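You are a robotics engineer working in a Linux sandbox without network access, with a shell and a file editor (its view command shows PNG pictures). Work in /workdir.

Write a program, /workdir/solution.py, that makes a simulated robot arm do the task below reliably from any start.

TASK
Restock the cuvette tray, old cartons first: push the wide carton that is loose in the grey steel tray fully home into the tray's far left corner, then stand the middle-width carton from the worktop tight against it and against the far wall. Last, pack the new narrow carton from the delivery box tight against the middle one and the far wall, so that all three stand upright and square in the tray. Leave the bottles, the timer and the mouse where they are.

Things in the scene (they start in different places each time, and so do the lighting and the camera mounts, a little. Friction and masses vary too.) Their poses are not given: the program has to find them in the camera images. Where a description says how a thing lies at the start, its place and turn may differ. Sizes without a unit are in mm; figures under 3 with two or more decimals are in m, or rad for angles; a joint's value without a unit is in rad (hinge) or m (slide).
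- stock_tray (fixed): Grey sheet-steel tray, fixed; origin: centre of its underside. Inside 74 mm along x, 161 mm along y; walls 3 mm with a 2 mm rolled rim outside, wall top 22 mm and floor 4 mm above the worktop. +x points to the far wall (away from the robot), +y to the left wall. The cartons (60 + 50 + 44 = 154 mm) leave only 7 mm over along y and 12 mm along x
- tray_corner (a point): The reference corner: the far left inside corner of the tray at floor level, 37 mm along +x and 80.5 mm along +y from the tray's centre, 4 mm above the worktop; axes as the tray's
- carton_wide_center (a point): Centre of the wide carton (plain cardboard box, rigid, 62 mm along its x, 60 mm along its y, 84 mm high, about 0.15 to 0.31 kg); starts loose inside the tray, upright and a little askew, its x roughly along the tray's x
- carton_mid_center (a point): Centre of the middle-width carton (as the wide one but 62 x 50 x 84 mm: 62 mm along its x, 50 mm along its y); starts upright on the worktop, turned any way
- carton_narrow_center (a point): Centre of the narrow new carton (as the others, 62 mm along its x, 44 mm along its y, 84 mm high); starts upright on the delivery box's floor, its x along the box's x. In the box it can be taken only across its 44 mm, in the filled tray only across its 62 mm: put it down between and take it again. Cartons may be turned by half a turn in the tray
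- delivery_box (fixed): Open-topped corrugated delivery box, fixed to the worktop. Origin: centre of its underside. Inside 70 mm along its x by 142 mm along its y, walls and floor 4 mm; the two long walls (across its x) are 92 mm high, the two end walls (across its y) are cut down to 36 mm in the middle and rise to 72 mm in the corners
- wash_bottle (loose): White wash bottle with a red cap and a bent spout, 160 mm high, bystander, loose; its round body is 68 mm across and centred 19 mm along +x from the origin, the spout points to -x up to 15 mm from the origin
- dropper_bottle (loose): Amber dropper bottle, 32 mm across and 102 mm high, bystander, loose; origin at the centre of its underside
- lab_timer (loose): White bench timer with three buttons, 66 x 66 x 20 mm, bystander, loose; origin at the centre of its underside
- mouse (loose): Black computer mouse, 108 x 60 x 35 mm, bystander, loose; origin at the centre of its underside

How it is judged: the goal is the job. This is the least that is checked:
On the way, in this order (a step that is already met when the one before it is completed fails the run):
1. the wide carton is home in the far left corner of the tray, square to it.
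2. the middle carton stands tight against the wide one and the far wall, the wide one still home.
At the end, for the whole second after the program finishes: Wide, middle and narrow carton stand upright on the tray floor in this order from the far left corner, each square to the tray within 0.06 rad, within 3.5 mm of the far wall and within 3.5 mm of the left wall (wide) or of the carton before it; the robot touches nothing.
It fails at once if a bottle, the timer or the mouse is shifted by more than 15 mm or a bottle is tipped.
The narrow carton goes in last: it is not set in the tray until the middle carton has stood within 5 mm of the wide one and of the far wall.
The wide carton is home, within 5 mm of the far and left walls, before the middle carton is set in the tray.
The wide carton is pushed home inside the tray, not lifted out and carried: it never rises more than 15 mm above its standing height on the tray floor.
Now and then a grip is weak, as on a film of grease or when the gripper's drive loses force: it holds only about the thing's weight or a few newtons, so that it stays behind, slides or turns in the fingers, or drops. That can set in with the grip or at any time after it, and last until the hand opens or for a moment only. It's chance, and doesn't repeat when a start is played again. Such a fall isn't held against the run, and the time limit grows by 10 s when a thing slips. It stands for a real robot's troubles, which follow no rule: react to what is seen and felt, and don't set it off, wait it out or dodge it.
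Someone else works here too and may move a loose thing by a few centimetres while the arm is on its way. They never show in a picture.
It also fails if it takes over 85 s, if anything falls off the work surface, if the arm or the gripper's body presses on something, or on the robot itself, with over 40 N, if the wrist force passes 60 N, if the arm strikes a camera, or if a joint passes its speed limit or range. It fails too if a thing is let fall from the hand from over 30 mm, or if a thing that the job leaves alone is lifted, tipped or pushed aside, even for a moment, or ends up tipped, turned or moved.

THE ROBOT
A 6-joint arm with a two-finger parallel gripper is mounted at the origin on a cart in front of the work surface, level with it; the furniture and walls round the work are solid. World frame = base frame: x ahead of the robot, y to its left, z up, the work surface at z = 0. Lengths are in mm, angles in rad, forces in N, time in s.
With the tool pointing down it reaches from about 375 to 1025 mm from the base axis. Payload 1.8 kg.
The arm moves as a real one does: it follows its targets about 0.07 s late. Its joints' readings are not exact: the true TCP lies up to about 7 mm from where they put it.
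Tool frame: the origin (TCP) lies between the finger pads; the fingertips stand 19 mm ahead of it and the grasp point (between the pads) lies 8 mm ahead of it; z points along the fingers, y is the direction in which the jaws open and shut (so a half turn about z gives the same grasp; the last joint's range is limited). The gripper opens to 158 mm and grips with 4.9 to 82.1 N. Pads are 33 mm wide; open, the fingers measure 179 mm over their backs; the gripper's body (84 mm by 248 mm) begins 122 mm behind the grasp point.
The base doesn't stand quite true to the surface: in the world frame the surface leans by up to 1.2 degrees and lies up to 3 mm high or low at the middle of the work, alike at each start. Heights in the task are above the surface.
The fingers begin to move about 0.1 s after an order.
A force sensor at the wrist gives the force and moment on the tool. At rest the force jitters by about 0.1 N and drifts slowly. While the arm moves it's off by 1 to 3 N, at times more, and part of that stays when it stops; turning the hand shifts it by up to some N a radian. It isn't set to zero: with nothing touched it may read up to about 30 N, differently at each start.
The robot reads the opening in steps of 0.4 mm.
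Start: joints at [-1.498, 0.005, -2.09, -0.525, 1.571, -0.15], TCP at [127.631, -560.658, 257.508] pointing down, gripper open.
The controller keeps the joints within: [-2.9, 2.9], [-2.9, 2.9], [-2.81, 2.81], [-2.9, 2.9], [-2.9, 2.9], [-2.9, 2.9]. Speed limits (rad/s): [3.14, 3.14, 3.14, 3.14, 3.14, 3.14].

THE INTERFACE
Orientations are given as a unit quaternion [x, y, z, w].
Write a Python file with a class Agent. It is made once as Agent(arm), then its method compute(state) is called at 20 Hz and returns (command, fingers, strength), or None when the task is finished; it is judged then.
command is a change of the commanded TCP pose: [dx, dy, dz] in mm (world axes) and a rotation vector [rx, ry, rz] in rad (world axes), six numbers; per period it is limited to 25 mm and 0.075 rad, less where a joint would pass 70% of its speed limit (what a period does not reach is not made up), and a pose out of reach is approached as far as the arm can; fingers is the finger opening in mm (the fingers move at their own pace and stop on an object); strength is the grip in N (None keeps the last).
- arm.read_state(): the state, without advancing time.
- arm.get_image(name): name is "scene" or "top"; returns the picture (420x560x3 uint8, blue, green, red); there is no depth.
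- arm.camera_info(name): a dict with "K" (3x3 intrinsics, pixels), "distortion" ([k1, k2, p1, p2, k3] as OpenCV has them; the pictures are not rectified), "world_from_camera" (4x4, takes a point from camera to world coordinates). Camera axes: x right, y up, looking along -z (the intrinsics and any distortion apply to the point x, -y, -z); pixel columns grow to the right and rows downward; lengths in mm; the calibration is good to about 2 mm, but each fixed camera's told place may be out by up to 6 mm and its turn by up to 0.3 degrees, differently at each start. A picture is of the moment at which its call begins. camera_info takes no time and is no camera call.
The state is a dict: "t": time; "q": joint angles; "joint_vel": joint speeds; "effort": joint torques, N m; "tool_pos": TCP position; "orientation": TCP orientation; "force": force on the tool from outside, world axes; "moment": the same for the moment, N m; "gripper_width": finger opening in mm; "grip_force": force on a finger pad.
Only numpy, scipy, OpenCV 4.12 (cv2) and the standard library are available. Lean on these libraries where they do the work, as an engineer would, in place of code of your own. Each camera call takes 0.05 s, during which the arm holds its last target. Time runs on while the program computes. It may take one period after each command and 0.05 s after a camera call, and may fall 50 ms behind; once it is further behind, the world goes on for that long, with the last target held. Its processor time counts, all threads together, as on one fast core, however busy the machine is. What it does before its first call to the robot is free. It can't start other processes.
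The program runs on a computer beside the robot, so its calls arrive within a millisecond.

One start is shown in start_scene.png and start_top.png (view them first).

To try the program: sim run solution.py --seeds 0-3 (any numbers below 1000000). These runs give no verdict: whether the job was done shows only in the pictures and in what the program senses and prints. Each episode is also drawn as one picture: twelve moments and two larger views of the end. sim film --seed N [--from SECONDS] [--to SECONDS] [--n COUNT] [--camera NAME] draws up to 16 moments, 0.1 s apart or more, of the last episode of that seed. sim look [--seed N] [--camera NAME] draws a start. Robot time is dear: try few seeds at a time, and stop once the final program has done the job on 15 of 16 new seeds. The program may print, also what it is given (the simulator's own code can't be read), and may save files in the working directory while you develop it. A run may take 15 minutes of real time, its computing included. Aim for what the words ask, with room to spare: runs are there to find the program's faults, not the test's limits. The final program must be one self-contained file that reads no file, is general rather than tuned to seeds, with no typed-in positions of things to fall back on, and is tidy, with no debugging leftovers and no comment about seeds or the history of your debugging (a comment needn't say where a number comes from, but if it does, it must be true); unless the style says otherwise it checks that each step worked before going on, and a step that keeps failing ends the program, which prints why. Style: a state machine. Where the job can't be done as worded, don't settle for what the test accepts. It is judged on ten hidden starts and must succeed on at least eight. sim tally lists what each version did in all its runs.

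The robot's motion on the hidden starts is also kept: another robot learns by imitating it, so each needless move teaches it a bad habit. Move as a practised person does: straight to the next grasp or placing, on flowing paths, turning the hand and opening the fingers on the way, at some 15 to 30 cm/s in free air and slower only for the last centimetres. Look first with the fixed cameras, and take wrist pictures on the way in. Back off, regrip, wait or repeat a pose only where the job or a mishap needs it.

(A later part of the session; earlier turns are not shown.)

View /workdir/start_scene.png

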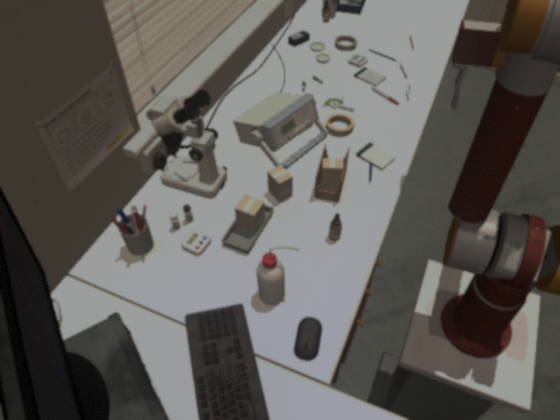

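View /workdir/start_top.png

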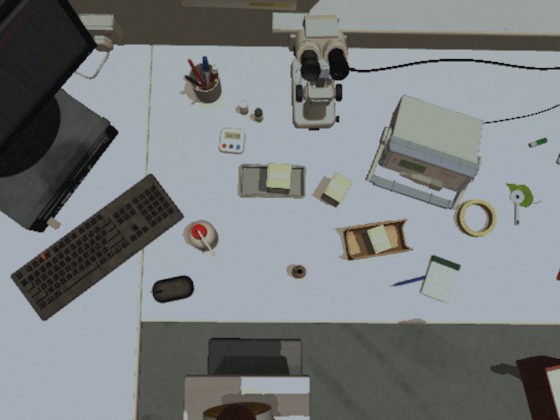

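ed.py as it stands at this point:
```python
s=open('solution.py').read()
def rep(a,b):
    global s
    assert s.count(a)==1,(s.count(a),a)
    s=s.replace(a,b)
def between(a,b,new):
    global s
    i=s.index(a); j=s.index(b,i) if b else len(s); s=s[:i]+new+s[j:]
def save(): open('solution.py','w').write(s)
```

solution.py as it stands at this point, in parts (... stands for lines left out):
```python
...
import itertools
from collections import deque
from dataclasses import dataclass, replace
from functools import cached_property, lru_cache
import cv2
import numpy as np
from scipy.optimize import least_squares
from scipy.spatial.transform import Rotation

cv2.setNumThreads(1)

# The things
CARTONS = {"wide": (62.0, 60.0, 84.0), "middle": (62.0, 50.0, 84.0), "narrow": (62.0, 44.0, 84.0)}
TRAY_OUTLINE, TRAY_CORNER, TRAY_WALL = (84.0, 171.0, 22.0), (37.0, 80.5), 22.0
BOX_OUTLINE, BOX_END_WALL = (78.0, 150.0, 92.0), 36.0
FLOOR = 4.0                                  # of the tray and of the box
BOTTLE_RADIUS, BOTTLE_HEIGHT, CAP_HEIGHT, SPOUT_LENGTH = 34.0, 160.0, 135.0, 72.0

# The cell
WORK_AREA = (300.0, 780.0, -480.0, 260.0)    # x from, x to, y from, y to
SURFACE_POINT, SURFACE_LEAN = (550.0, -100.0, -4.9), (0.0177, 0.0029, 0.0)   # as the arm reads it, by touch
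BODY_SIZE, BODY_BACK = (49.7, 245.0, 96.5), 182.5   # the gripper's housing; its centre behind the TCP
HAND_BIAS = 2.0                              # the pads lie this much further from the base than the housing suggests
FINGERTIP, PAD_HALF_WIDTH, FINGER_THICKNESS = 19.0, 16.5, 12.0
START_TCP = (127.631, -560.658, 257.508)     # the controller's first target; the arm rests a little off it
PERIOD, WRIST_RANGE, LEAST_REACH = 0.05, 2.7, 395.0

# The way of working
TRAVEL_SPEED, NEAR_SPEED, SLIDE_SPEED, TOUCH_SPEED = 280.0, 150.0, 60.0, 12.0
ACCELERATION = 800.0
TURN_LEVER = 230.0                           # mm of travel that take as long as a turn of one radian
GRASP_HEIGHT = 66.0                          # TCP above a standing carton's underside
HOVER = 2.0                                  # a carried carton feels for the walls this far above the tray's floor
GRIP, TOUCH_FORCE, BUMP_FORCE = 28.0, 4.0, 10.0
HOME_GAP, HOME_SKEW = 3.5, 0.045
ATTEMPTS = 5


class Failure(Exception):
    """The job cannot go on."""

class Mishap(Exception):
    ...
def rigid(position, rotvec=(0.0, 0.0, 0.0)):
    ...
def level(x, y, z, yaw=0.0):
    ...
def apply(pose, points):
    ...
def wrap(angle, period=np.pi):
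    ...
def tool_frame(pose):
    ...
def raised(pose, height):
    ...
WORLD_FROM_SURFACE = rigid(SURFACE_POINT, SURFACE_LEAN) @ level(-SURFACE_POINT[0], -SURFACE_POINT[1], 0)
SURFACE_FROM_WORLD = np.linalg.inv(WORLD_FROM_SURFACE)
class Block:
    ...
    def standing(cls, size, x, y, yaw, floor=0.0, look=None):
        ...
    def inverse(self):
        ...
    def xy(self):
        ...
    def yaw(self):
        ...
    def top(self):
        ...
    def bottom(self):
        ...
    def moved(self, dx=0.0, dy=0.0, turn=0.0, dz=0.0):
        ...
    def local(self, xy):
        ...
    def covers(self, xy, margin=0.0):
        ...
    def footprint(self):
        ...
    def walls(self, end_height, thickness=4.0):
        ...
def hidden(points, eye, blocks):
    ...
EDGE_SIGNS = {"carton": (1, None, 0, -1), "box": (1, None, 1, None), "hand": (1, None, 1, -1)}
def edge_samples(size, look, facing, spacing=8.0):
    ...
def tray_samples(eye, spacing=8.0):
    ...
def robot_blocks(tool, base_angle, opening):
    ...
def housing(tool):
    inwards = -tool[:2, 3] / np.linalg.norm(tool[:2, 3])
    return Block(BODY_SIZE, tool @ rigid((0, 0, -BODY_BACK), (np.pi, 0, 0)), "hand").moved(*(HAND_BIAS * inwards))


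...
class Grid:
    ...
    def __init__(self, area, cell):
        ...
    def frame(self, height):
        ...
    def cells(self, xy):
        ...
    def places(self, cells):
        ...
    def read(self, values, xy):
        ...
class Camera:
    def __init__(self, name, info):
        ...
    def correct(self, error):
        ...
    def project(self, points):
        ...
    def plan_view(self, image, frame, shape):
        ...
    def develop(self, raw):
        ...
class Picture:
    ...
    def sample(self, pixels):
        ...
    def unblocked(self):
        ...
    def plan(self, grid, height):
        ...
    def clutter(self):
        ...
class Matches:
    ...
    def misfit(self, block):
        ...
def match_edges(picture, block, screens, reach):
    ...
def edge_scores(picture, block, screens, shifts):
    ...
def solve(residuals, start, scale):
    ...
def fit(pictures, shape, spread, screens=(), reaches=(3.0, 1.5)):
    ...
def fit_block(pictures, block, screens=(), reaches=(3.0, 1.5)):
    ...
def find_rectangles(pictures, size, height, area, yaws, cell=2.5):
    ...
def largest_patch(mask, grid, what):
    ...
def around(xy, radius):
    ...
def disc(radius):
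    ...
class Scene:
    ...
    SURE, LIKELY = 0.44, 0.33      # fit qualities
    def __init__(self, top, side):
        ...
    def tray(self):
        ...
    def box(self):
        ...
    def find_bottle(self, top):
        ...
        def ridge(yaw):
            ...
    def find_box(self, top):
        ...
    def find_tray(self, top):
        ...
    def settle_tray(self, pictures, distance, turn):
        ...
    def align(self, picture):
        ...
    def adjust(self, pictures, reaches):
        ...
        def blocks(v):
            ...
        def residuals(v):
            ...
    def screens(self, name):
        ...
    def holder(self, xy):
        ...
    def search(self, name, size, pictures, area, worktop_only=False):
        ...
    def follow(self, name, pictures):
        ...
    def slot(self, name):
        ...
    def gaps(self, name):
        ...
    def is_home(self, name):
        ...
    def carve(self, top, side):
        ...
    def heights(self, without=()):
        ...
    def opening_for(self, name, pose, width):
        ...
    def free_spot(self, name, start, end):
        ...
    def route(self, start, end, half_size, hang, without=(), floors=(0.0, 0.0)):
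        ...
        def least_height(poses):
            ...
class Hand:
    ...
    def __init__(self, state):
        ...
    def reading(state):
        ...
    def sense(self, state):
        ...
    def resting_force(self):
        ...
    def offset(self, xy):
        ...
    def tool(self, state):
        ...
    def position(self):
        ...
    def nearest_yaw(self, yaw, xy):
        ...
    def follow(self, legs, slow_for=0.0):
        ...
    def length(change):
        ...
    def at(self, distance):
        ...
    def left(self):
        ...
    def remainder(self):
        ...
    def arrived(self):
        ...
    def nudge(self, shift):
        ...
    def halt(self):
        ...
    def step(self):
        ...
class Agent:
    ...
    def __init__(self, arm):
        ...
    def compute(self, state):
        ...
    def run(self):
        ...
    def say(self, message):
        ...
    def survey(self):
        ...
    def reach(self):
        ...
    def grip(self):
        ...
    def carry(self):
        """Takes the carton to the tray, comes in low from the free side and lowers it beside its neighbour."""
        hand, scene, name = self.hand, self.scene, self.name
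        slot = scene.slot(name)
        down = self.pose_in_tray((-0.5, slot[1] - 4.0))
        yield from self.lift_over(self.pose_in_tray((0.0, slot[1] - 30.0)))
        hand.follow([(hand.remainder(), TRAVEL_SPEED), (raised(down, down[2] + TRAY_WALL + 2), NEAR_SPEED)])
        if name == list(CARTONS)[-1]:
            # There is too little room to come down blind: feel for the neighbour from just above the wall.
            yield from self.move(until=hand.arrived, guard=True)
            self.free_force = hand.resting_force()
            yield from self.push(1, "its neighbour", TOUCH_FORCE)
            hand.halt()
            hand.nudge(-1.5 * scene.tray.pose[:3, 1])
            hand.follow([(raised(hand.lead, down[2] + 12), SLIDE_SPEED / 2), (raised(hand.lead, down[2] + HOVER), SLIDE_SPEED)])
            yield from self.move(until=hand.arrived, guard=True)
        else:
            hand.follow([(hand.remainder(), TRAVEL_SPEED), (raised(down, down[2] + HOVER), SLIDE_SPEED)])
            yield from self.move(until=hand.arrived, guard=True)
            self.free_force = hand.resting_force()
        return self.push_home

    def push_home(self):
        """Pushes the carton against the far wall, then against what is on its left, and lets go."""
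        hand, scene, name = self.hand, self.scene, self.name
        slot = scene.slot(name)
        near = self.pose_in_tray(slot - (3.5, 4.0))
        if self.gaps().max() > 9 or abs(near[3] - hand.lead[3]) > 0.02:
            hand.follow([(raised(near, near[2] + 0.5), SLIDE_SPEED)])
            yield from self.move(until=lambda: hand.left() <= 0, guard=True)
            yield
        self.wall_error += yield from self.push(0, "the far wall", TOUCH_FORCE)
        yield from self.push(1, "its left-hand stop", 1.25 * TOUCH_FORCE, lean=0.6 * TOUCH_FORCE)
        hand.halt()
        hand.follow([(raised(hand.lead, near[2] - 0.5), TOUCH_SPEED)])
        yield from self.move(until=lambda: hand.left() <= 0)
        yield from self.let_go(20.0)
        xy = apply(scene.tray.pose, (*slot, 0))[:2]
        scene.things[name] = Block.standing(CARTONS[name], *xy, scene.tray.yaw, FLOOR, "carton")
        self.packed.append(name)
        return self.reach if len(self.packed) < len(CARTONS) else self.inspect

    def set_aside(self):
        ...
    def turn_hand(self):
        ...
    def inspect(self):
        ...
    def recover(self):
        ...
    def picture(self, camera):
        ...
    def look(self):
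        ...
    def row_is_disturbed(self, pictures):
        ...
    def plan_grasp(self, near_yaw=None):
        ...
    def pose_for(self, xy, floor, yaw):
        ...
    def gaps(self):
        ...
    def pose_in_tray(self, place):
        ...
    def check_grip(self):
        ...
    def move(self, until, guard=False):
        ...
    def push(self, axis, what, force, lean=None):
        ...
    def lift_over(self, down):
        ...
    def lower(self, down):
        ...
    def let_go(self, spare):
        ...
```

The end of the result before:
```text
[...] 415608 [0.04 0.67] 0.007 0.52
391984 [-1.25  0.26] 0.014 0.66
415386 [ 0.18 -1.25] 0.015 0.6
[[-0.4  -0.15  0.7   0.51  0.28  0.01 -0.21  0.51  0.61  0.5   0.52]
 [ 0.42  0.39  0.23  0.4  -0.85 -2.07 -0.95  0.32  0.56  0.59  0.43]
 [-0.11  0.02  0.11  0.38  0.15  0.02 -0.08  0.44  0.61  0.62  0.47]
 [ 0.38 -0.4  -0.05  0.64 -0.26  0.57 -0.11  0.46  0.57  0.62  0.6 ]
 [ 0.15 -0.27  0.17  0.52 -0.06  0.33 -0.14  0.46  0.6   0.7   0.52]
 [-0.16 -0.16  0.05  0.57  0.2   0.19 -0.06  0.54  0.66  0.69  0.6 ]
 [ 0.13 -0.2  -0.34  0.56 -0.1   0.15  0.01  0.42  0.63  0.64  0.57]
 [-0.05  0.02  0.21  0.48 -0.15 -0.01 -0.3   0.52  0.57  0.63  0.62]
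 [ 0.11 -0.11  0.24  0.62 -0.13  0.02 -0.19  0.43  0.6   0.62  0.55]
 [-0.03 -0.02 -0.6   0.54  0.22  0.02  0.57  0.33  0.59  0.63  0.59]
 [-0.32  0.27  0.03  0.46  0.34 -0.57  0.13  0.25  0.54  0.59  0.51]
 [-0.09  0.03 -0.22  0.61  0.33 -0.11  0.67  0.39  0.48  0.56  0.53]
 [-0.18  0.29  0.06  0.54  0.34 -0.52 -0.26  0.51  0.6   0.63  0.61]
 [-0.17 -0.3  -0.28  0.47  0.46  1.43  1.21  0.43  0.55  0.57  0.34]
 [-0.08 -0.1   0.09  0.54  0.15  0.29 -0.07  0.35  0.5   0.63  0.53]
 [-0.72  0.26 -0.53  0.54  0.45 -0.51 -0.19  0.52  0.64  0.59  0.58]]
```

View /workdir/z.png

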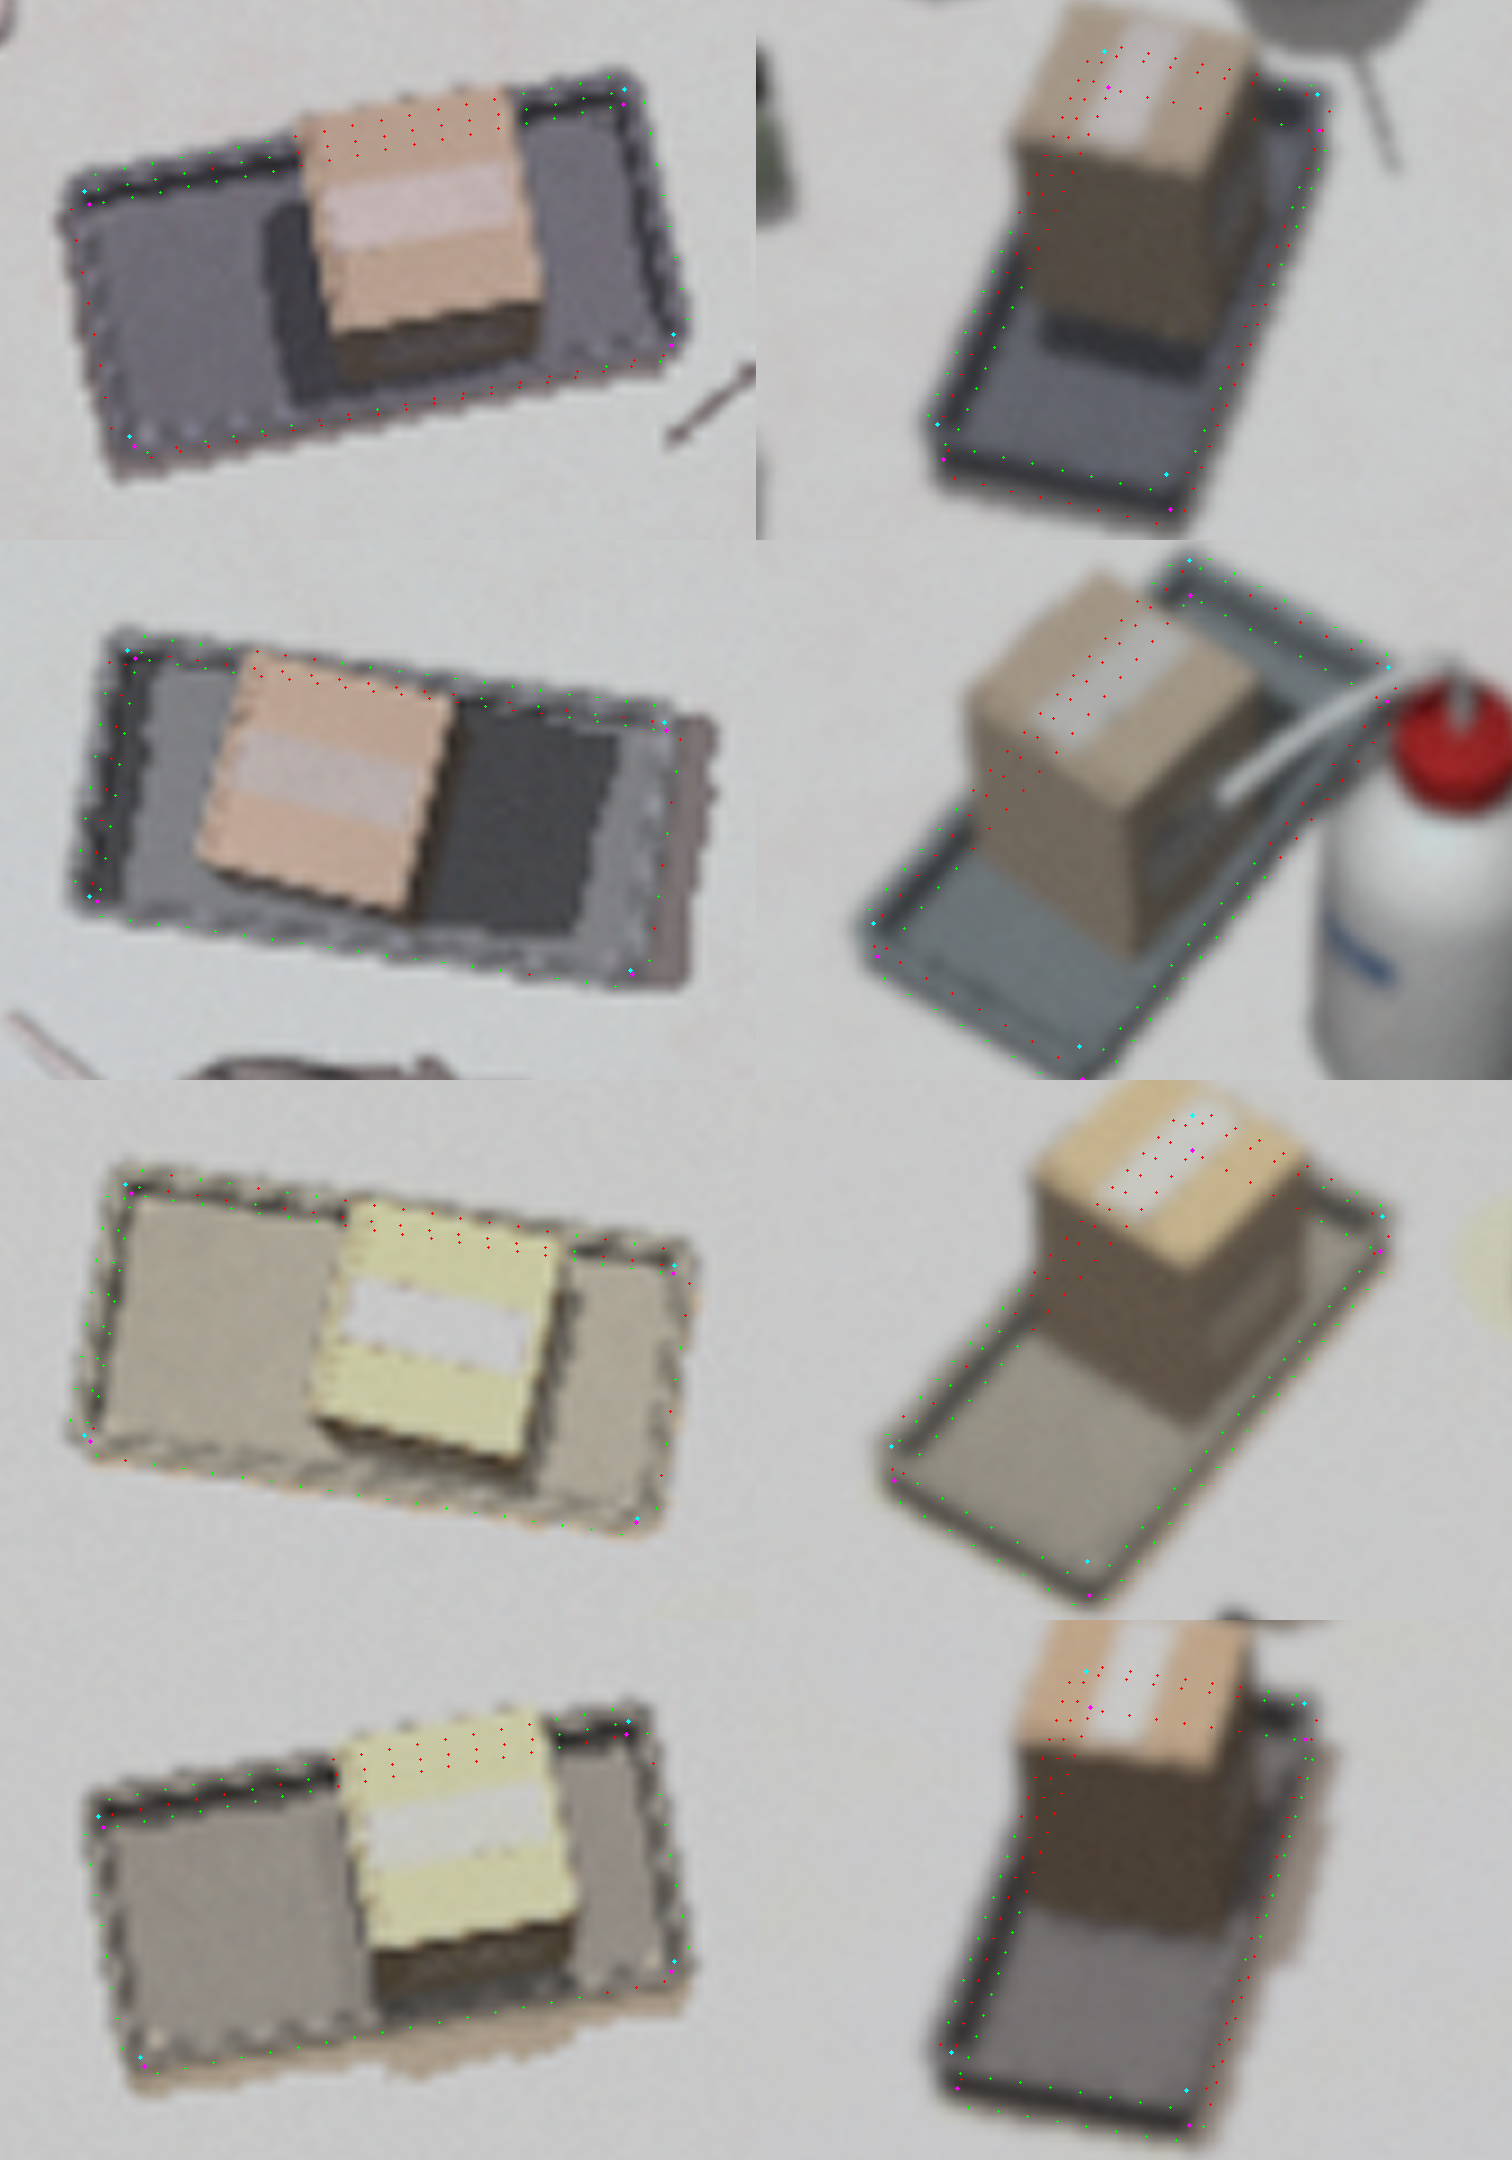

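```bash
cd /workdir; python3 - <<'E'
from ed import *
rep('''
RIM=5.0
''','''

''')
s2=None
import ed
ed.s=ed.s.replace('(RIM,','(TRAY_RIM,')
rep('''TRAY_OUTLINE, TRAY_CORNER, TRAY_WALL = (84.0, 171.0, 22.0), (37.0, 80.5), 22.0''','''TRAY_OUTLINE, TRAY_CORNER, TRAY_WALL, TRAY_RIM = (84.0, 171.0, 22.0), (37.0, 80.5), 22.0, 5.5''')
rep('''HAND_BIAS = 2.0                              # the pads lie this much further from the base than the housing suggests''','''BODY_SHIFT = (-2.0, 2.0)                     # the housing is seen this far off the tool's axis: outwards, to the left''')
rep('''    inwards = -tool[:2, 3] / np.linalg.norm(tool[:2, 3])
''','''    shift = level(0, 0, 0, np.arctan2(tool[1, 3], tool[0, 3]))[:2, :2] @ BODY_SHIFT
''')
rep('.moved(*(HAND_BIAS * inwards))','.moved(*shift)')
rep('TURN_LEVER = 230.0','TURN_LEVER = 205.0')
rep('HOME_GAP, HOME_SKEW = 3.5','HOME_GAP, HOME_SKEW = 3.0')
save()
E
cat > r.sh <<'E'
#!/bin/bash
sim run ${2:-dev.py} --seeds $1 > last.txt; cat last.txt >> all.txt
python3 - <<'P'
import re
out=''
for l in open('last.txt'):
    l=l.strip()
    if 'drawn' in l or l=='printed:': continue
    if re.search(r': (survey|grip|push_home|carry|set_aside|turn_hand|inspect|reach)$',l): continue
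    m=re.search(r'touched (.*), (\S+) mm',l)
    if m: out+=' [%s %s]'%({'the far wall':'F','its left-hand stop':'L','its neighbour':'N','down':'D'}[m[1]],m[2]); continue
    m=re.search(r'(\w+): (\S+) mm from the far wall, (\S+) mm .* (\S+) rad',l)
    if m: out+=('\n   ' if m[1]=='wide' else ' ')+'%s(%s %s %s)'%m.groups(); continue
    if l.startswith('peaks'): out+=' '+l[l.index('{'):]+'\n  '; continue
    out+='\n'+('' if l.startswith('seed') else '   ')+l
print(out)
P
E
chmod +x r.sh; ./r.sh 1,2,3,4,6,7
```

```text

seed 1: ran (34.06 s, 0.61 s of it while the program computed) {'wrist_N': 27.68, 'joint_speed': 0.43}
   [F -0.6] [L -0.2] [F -0.2] [L -1.2] [D +0.5] [N +1.1] [F +0.9] [L +0.7]
   wide(0.0 0.2 0.006) middle(0.9 1.2 0.006) narrow(0.0 -0.0 0.000)
   log 415386 sightings [[4.8, -1.0, -11.4], [5.5, -0.3, -10.9], [4.1, -0.8, -20.8]]
seed 2: ran (30.49 s, 0.64 s of it while the program computed) {'wrist_N': 19.85, 'joint_speed': 0.43}; upsets: ['carton_mid was moved 19 mm at 4.6 s']
   [F -0.2] [L +1.1]
   9.4 s  middle: it has been moved [F -0.3] [L -1.0] [D +0.6] [N +0.1] [F +0.0] [L +0.4]
   wide(1.3 -0.8 -0.007) middle(0.1 -0.1 0.009) narrow(0.0 0.0 0.000)
   log 401646 sightings [[6.4, -0.1, -20.7], [6.0, 1.7, -18.8], [6.3, -0.6, -18.4], [5.2, -0.5, -15.3]]
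seed 3: ran (31.8 s, 0.6 s of it while the program computed) {'wrist_N': 25.97, 'joint_speed': 0.56}; upsets: ['carton_mid was moved 25 mm at 1.9 s']
   [F +0.8] [L -0.7]
   8.6 s  middle: it has been moved
   12.1 s  middle: the hand ran into something
   12.1 s  middle: recover [F +0.1] [L -0.0] [D -0.1]
   27.7 s  narrow: the fingers stopped at 50 mm instead of 62 mm
   27.7 s  narrow: recover
   30.3 s  narrow: giving up: cannot find the narrow carton
   log 416898 sightings [[4.9, -7.9, -9.5], [5.2, -7.3, -8.7], [4.5, -8.7, -9.6], [5.0, -7.4, -10.2], [4.2, -7.9, -15.9]]
seed 4: ran (30.37 s, 0.62 s of it while the program computed) {'wrist_N': 13.24, 'joint_speed': 0.43}
   [F +0.1] [L +0.0] [F +0.2] [L -1.3] [D +0.6] [N +1.0] [F +0.2] [L +1.0]
   wide(0.8 0.1 0.004) middle(-0.3 -0.3 0.012) narrow(0.0 0.0 0.000)
   log 417577 sightings [[2.4, -0.7, -18.5], [2.0, -0.8, -15.8], [1.3, -2.6, -16.4]]
seed 6: ran (33.42 s, 0.53 s of it while the program computed) {'wrist_N': 16.9, 'joint_speed': 0.43}
   [F -1.1] [L -0.7] [F -0.2] [L +0.4] [D +0.4] [N +1.9] [F -0.1] [L +2.2]
   wide(1.2 -0.4 -0.003) middle(0.4 0.6 0.003) narrow(0.0 0.0 0.000)
   log 399763 sightings [[7.4, -1.4, -17.7], [8.8, -3.6, -12.4], [7.4, -4.7, -4.5]]
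seed 7: ran (47.82 s, 0.67 s of it while the program computed) {'wrist_N': 19.69, 'joint_speed': 0.45}
  
   6.5 s  wide: the hand ran into something
   6.5 s  wide: recover
   12.8 s  wide: the hand ran into something
   12.8 s  wide: recover
   15.7 s  wide: the hand ran into something
   15.7 s  wide: recover
   18.6 s  wide: the hand ran into something
   18.6 s  wide: recover [F -1.1] [L -0.5] [F -0.9] [L +0.4] [D +0.5] [N +1.7] [F +0.8] [L +1.5]
   wide(0.3 0.1 -0.007) middle(1.0 0.9 0.013) narrow(0.0 0.0 0.000)
   log 416707 sightings [[2.2, -2.3, -7.5], [2.4, -1.1, -13.6], [3.5, -2.5, -4.2], [2.6, -0.3, -13.1], [2.4, -0.2, -17.4], [2.2, -3.3, -7.9], [2.4, -5.2, -14.4]]
   6 run
```

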